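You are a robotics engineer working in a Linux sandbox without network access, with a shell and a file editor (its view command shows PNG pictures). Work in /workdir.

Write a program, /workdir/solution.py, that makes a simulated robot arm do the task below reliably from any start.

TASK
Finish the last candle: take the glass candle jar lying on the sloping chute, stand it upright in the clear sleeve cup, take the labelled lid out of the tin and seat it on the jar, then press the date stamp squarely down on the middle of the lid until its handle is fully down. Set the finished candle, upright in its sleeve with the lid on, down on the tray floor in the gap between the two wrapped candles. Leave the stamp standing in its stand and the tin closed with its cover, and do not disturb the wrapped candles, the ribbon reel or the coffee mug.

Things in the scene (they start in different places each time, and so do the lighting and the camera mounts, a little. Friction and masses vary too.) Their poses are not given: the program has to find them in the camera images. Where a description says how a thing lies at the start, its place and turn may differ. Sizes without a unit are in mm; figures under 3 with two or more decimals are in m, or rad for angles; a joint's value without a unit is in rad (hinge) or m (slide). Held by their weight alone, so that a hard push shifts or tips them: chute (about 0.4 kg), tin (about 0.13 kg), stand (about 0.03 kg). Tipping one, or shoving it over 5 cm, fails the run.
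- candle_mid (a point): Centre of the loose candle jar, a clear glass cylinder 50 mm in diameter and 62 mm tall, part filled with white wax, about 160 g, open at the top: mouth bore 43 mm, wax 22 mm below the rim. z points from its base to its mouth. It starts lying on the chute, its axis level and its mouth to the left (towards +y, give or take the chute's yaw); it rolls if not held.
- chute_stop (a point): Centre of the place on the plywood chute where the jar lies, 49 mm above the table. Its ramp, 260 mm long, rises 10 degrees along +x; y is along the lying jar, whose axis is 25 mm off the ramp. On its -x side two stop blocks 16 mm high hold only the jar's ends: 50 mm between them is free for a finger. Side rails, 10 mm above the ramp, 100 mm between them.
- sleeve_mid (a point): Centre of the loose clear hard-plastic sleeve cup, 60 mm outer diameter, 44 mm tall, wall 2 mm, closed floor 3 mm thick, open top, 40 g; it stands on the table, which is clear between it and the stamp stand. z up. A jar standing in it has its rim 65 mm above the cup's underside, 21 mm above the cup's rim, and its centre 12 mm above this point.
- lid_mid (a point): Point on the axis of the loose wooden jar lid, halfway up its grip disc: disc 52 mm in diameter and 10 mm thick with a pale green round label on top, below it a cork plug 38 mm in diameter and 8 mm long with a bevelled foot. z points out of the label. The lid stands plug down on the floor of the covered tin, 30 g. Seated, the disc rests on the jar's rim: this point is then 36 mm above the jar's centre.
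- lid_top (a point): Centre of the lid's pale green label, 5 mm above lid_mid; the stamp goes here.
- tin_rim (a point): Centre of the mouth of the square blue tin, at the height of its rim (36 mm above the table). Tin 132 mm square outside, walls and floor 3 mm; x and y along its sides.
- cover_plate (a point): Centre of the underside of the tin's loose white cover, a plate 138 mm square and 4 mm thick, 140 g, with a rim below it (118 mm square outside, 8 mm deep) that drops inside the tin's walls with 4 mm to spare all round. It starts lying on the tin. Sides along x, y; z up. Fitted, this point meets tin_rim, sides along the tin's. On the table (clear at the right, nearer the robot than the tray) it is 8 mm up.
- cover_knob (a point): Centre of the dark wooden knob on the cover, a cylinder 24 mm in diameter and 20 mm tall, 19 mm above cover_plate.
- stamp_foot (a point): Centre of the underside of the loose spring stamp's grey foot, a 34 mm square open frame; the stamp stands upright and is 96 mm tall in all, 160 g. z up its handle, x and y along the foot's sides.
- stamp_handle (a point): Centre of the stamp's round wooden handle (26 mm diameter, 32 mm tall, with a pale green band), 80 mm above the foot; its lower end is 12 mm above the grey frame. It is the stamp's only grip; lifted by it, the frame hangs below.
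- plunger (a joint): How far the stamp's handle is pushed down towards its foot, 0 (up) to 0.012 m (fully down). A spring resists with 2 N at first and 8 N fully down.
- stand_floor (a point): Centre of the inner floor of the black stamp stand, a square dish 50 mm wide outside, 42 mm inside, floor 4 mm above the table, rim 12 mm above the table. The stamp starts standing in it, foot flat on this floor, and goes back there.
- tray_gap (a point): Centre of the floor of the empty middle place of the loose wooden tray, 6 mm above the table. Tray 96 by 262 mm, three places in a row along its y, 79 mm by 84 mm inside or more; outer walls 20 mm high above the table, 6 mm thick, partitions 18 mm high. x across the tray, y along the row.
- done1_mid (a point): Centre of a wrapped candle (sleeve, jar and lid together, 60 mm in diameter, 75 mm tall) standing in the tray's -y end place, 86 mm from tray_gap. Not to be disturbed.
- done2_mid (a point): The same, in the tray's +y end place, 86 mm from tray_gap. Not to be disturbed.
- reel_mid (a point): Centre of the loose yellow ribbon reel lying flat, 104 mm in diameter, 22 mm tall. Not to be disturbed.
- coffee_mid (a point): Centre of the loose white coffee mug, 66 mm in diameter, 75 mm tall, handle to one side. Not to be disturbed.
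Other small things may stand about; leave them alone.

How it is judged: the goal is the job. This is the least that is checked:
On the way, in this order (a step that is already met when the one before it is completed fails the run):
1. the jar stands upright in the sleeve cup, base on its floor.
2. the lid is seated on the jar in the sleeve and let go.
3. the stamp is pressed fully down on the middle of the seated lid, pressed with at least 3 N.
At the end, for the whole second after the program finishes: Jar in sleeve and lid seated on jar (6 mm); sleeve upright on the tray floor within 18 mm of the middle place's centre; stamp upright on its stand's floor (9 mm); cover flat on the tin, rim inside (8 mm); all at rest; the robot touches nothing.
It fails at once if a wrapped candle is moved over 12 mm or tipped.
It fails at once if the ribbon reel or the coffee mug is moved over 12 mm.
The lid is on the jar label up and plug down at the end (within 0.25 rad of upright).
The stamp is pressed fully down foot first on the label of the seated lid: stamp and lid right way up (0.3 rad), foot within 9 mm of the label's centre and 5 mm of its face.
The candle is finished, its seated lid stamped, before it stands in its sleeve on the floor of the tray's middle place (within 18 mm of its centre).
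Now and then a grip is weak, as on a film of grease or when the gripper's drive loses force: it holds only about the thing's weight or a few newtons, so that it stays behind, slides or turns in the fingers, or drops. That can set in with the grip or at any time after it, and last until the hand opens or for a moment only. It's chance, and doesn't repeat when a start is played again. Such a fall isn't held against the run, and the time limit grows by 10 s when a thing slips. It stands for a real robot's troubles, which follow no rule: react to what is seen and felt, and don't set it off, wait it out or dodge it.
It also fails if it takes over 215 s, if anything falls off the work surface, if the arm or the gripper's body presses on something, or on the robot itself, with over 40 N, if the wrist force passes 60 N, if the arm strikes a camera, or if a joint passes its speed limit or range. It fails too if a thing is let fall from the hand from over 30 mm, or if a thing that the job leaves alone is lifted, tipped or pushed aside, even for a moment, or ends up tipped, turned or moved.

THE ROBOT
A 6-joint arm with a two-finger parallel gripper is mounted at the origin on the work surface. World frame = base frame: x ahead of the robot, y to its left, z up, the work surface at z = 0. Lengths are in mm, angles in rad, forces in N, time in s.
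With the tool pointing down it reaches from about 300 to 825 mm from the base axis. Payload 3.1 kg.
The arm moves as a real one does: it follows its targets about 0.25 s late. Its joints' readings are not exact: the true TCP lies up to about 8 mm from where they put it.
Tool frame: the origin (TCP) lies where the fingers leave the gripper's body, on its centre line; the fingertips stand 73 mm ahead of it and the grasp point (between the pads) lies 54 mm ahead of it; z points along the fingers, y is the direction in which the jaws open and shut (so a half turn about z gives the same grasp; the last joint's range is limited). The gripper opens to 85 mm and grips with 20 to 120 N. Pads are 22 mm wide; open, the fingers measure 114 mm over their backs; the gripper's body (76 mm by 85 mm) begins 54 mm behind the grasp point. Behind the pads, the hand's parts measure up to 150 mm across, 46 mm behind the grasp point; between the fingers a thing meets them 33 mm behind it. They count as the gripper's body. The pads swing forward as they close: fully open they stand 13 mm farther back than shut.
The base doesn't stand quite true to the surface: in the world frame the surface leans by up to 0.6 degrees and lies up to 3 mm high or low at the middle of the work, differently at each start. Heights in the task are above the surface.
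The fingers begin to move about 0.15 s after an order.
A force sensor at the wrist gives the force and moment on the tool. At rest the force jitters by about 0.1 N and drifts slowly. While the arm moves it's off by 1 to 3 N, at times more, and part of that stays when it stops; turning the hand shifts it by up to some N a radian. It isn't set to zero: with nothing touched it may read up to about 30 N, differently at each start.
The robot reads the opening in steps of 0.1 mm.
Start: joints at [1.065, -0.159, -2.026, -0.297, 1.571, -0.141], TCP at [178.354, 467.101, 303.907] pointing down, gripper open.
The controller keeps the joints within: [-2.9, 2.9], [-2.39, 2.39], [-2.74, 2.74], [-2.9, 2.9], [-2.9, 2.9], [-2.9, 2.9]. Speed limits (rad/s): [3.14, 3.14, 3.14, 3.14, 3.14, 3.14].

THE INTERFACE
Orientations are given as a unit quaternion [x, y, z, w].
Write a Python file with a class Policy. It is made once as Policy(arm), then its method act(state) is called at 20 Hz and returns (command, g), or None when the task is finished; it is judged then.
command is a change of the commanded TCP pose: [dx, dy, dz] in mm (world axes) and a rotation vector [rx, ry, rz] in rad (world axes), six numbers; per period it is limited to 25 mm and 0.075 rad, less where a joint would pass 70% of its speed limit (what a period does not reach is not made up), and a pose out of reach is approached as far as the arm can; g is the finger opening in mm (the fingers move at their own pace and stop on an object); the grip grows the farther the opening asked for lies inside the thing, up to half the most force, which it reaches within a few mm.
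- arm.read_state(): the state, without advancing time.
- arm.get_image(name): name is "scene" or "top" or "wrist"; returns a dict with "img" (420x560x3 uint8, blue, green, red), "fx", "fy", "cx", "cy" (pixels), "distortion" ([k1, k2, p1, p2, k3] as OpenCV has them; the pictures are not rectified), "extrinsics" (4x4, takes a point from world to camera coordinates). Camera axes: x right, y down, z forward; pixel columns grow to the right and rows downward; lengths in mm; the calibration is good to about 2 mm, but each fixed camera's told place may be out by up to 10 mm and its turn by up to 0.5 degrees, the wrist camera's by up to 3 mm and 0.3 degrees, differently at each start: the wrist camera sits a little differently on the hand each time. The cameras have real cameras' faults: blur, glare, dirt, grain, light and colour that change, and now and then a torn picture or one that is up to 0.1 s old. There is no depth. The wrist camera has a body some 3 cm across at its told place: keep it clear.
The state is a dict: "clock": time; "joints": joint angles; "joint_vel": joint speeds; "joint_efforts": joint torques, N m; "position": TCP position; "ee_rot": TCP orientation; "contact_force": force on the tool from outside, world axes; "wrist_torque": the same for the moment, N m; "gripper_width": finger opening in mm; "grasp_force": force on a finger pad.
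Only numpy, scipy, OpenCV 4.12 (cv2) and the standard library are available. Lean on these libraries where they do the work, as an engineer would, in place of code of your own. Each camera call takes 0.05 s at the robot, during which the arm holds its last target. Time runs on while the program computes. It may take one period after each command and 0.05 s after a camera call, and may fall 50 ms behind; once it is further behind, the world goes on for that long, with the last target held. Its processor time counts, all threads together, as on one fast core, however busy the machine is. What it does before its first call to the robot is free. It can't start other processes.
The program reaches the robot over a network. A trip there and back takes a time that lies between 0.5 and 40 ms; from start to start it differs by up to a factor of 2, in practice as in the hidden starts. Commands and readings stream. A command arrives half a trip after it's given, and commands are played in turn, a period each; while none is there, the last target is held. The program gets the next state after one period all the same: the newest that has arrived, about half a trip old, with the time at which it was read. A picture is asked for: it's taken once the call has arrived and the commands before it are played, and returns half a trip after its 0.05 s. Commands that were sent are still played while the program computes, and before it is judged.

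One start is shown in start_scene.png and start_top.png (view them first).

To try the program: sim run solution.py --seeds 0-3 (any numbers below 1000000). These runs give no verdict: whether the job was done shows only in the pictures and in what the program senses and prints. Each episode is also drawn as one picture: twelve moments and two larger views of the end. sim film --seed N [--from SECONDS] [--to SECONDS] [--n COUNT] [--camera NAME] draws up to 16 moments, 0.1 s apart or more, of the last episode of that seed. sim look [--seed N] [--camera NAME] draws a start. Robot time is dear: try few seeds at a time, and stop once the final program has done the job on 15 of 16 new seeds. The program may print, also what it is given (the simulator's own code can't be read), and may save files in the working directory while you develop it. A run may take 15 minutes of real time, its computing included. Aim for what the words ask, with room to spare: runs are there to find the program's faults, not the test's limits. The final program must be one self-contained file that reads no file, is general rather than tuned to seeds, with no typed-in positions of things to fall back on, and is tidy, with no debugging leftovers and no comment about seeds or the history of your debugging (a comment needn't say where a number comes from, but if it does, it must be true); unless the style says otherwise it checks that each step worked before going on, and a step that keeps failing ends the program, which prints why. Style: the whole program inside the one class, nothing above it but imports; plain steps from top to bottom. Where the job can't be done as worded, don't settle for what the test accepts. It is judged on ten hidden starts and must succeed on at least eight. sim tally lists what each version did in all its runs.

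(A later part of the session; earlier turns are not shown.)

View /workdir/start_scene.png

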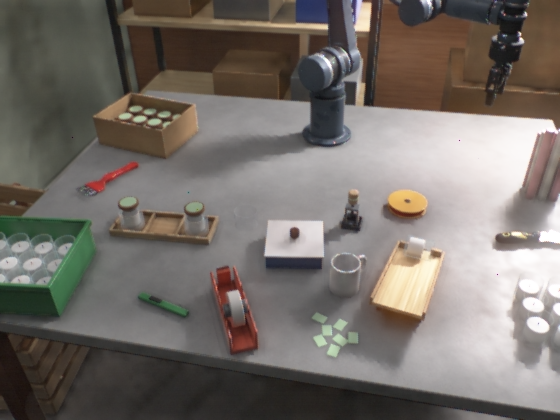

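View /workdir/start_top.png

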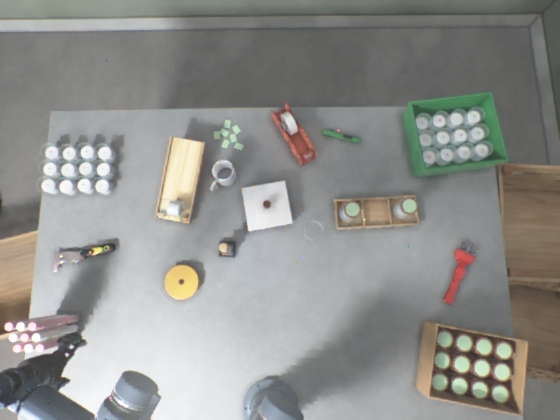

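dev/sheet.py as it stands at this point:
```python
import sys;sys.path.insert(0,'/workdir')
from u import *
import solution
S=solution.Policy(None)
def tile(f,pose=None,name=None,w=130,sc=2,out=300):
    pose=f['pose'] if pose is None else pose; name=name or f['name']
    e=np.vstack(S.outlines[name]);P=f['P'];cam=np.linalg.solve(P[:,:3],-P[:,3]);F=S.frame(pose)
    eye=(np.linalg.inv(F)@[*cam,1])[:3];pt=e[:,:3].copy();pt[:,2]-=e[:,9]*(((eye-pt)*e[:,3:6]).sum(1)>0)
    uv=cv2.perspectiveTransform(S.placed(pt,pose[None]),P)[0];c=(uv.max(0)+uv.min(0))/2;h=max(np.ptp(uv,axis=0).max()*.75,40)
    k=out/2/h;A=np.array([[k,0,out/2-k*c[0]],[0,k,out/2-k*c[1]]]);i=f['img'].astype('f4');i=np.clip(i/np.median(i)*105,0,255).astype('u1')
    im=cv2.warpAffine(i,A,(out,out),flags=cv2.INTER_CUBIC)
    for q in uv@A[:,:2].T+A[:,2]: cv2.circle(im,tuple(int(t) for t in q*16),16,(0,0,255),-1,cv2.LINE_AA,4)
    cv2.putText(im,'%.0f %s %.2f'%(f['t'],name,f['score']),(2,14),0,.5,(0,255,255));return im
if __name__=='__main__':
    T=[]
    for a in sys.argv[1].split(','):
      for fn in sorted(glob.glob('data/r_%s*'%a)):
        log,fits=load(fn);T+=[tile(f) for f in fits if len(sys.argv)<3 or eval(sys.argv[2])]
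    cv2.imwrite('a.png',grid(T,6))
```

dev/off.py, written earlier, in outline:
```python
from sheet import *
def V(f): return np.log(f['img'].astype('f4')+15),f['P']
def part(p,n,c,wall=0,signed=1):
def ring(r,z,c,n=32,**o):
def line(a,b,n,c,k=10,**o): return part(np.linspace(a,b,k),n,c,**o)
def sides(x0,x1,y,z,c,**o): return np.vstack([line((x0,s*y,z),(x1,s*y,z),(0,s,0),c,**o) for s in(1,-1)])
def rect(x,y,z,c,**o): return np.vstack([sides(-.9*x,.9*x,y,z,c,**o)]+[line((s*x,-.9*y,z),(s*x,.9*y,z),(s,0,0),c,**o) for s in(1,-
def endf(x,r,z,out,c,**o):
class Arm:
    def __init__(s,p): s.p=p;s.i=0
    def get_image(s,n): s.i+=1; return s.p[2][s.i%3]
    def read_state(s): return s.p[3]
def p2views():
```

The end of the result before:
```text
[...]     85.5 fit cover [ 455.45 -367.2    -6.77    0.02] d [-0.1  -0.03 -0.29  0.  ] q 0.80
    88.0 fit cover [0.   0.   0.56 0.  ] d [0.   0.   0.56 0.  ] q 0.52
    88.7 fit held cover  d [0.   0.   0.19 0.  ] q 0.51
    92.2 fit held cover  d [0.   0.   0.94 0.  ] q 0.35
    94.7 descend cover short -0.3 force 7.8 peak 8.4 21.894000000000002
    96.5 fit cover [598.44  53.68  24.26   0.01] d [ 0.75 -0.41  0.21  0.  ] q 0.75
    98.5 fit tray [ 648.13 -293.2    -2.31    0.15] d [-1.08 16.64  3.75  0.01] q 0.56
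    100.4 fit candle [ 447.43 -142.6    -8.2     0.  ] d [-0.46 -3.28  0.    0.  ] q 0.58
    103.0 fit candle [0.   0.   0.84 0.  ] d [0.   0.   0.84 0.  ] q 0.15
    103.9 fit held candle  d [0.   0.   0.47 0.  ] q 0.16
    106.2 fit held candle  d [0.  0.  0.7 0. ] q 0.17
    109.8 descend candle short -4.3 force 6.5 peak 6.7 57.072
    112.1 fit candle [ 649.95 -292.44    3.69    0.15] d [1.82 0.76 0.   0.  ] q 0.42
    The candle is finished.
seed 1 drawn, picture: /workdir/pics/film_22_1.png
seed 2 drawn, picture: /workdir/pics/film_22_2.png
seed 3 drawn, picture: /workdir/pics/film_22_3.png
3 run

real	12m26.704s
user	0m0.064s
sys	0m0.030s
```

```bash
cd /workdir/dev; python3 sheet.py 219961 "f['name'] in ('candle','stand') or (f['name']=='cover' and f['held'] and f['score']<.4) or (f['name']=='stamp' and f['held'] and f['score']<.23)"
```

View /workdir/dev/a.png

View /workdir/pics/film_22_3.png

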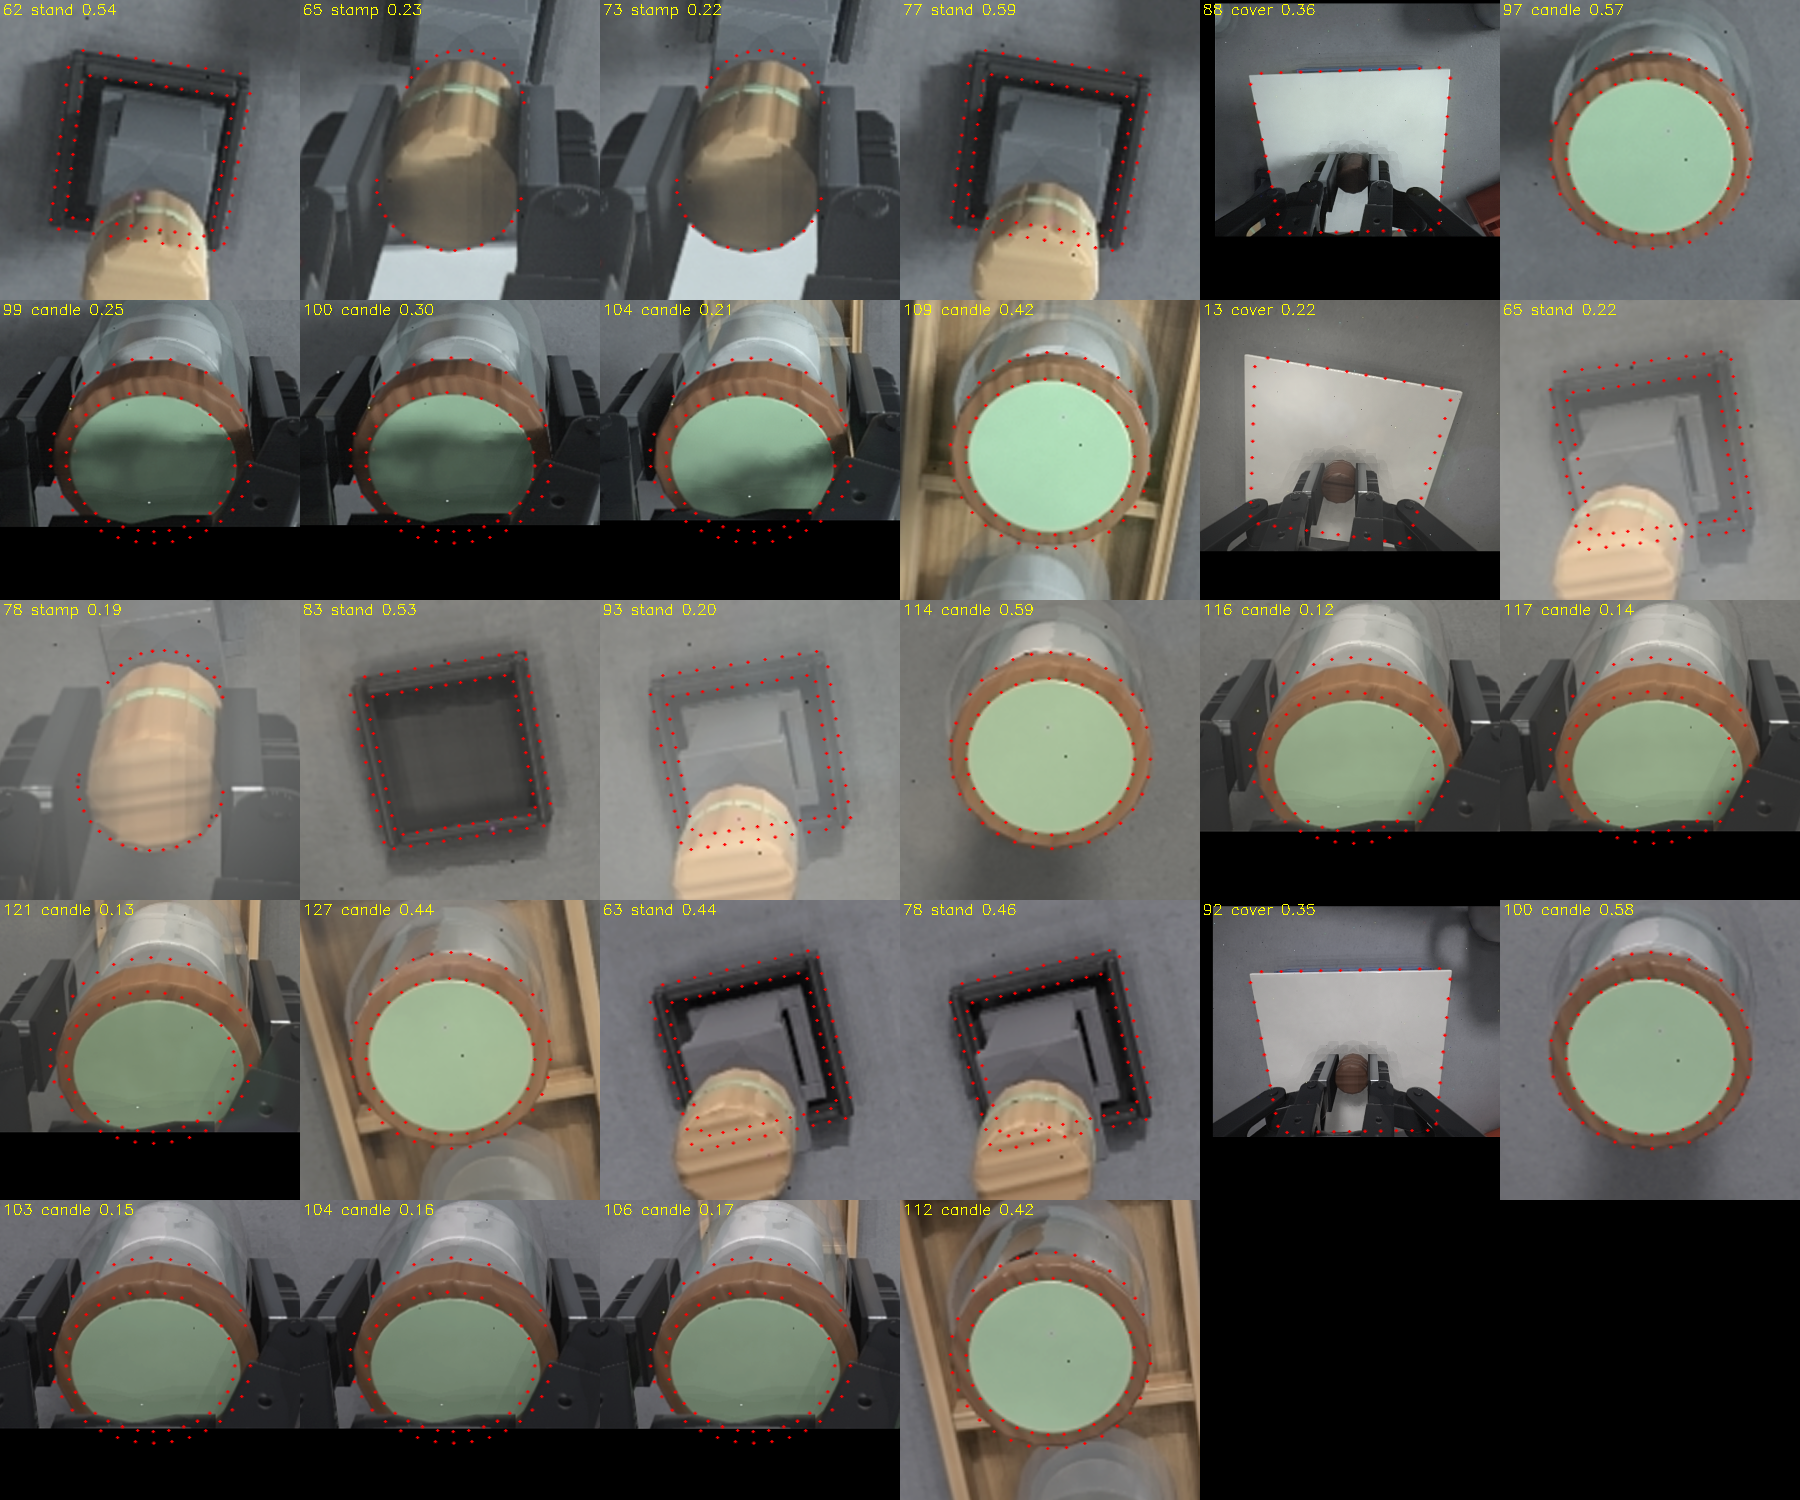

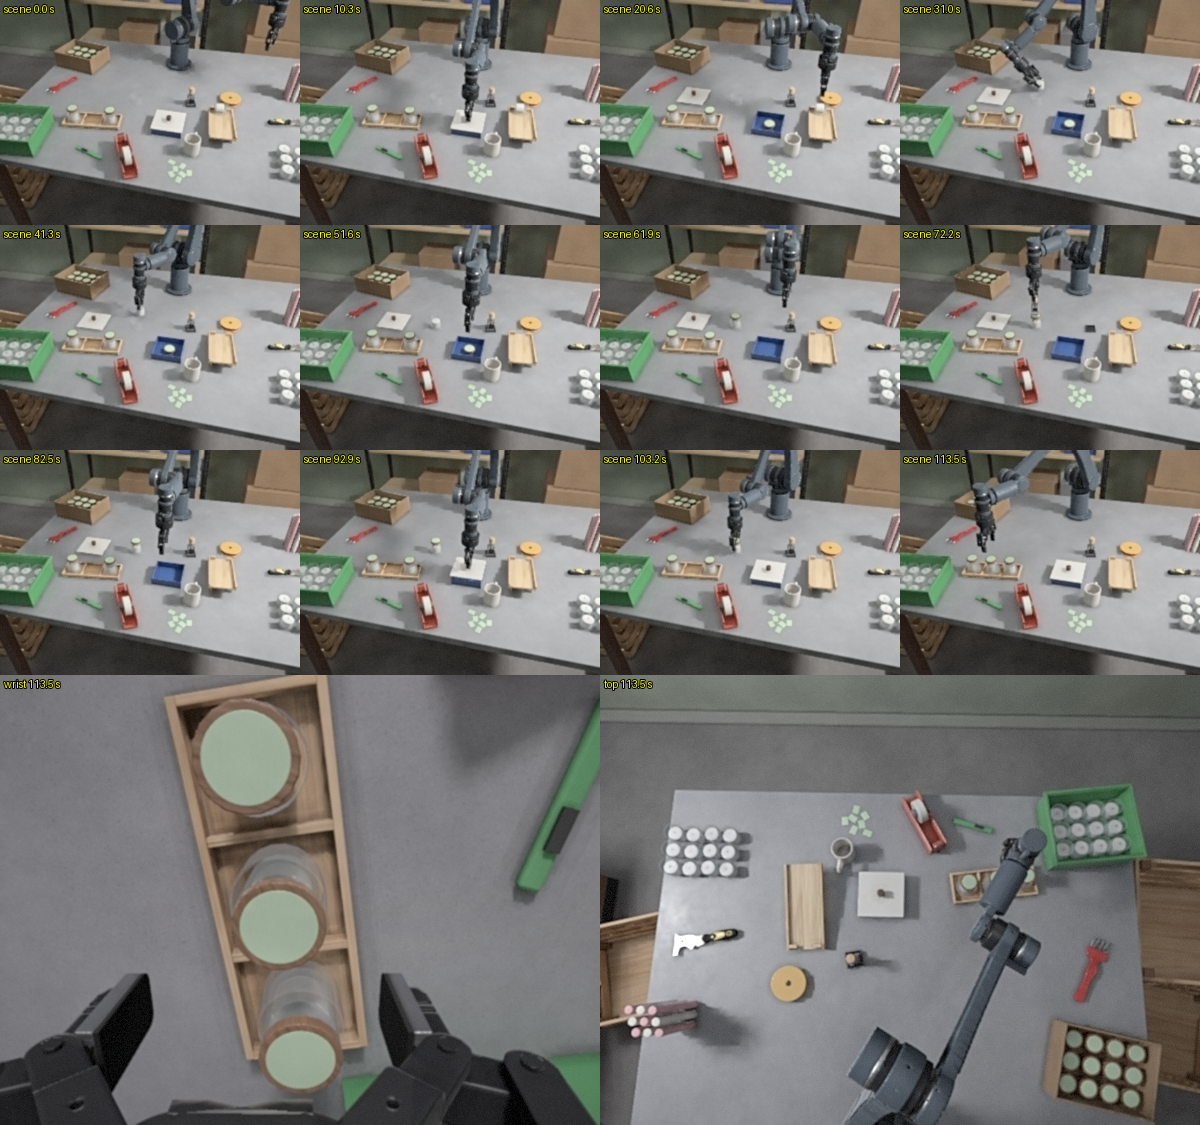

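```bash
cd /workdir/dev; for f in data/r_219961*; do echo $(( $(stat -c %Y $f) % 1000000 - 219961 )); done
cat > t6.py <<'E'
from off import *
F=[(r,f) for r,f in allfits('r_21') if not f['held'] and f['t']>1 and not isinstance(f['span'][0],str) and f['span'][0]>5]
base={k:[p.copy() for p in v] for k,v in S.outlines.items()}
for n in('stand','stamp','lid','candle','tin','jar','tray','cover'):
  for k in(1,2,3.5):
    S.outlines[n]=[p*np.r_[[1]*6,[k]*3,1,1] for p in base[n]]
    q=[];d=[];fp=[]
    for r,f in F:
        if f['name']!=n or (n=='stamp' and f['score']<.3) or (n=='stand' and r<'219'): continue
        p,s=S.fit(V(f),n,f['pose'],(6,6,0,.05*(n in S.SYMMETRY)));q.append(s);d.append(np.hypot(*(p-f['pose'])[:2]))
        for o in((70,0),(-70,0),(0,60),(0,-60))[:4 if len(q)<8 else 0]: fp.append(S.fit(V(f),n,f['pose']+[*o,0,0],(24,24,0,0))[1])
    print(n,k,'min',np.sort(q)[:4].round(2),'med %.2f'%np.median(q),'shift',np.sort(d)[-3:].round(1),'fp',np.sort(fp)[-4:].round(2))
E
python3 t6.py
```

```text
659
731
667
stand 1 min [0.2  0.22 0.44 0.46] med 0.46 shift [0.1 0.1 0.1] fp [0.19 0.19 0.21 0.21]
stand 2 min [0.31 0.32 0.5  0.53] med 0.53 shift [0.1 0.1 0.2] fp [0.24 0.25 0.28 0.31]
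stand 3.5 min [0.41 0.41 0.54 0.57] med 0.57 shift [0.2 0.2 0.2] fp [0.28 0.28 0.35 0.37]
stamp 1 min [0.33 0.33 0.37 0.42] med 0.45 shift [0.1 0.1 0.1] fp [0.09 0.12 0.15 0.25]
stamp 2 min [0.5  0.5  0.54 0.59] med 0.61 shift [0.1 0.1 0.1] fp [0.15 0.19 0.22 0.34]
stamp 3.5 min [0.63 0.63 0.67 0.71] med 0.73 shift [0.1 0.1 0.1] fp [0.19 0.25 0.28 0.44]
lid 1 min [0.44 0.55 0.56 0.57] med 0.58 shift [0.1 0.1 0.1] fp [0.07 0.08 0.08 0.08]
lid 2 min [0.61 0.71 0.72 0.73] med 0.74 shift [0.1 0.1 0.1] fp [0.1  0.1  0.1  0.11]
lid 3.5 min [0.73 0.81 0.82 0.82] med 0.83 shift [0.1 0.1 0.1] fp [0.13 0.14 0.14 0.15]
candle 1 min [0.42 0.42 0.44 0.57] med 0.51 shift [0.  0.1 0.1] fp [0.27 0.49 0.49 0.5 ]
candle 2 min [0.56 0.56 0.6  0.73] med 0.66 shift [0.  0.1 0.2] fp [0.4  0.65 0.65 0.66]
candle 3.5 min [0.67 0.67 0.71 0.82] med 0.77 shift [0.1 0.1 0.6] fp [0.51 0.75 0.76 0.76]
tin 1 min [0.43 0.49 0.53 0.56] med 0.56 shift [0.1 0.1 0.1] fp [0.23 0.24 0.24 0.25]
tin 2 min [0.6  0.65 0.68 0.71] med 0.71 shift [0.1 0.1 0.3] fp [0.3  0.3  0.31 0.33]
tin 3.5 min [0.72 0.76 0.78 0.81] med 0.81 shift [0.1 0.1 0.5] fp [0.35 0.36 0.36 0.39]
jar 1 min [0.47 0.48 0.49 0.51] med 0.55 shift [0.5 0.6 2.5] fp [0.08 0.08 0.09 0.11]
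jar 2 min [0.57 0.58 0.59 0.64] med 0.66 shift [0.4 0.6 2.4] fp [0.13 0.13 0.14 0.16]
jar 3.5 min [0.64 0.65 0.66 0.71] med 0.73 shift [0.6 0.6 2.2] fp [0.17 0.18 0.2  0.21]
tray 1 min [0.55 0.56 0.56 0.57] med 0.56 shift [0.1 0.2 0.3] fp [0.16 0.16 0.16 0.19]
tray 2 min [0.66 0.69 0.69 0.7 ] med 0.69 shift [0.1 0.2 0.3] fp [0.22 0.22 0.23 0.25]
tray 3.5 min [0.72 0.77 0.77 0.77] med 0.77 shift [0.1 0.2 0.2] fp [0.27 0.28 0.28 0.31]
cover 1 min [0.71 0.74 0.75 0.75] med 0.80 shift [0.1 0.1 0.1] fp [0.32 0.33 0.34 0.38]
cover 2 min [0.79 0.82 0.84 0.84] med 0.89 shift [0.1 0.1 0.2] fp [0.38 0.39 0.39 0.43]
cover 3.5 min [0.83 0.87 0.88 0.89] med 0.93 shift [0.1 0.1 0.3] fp [0.42 0.42 0.46 0.46]
```

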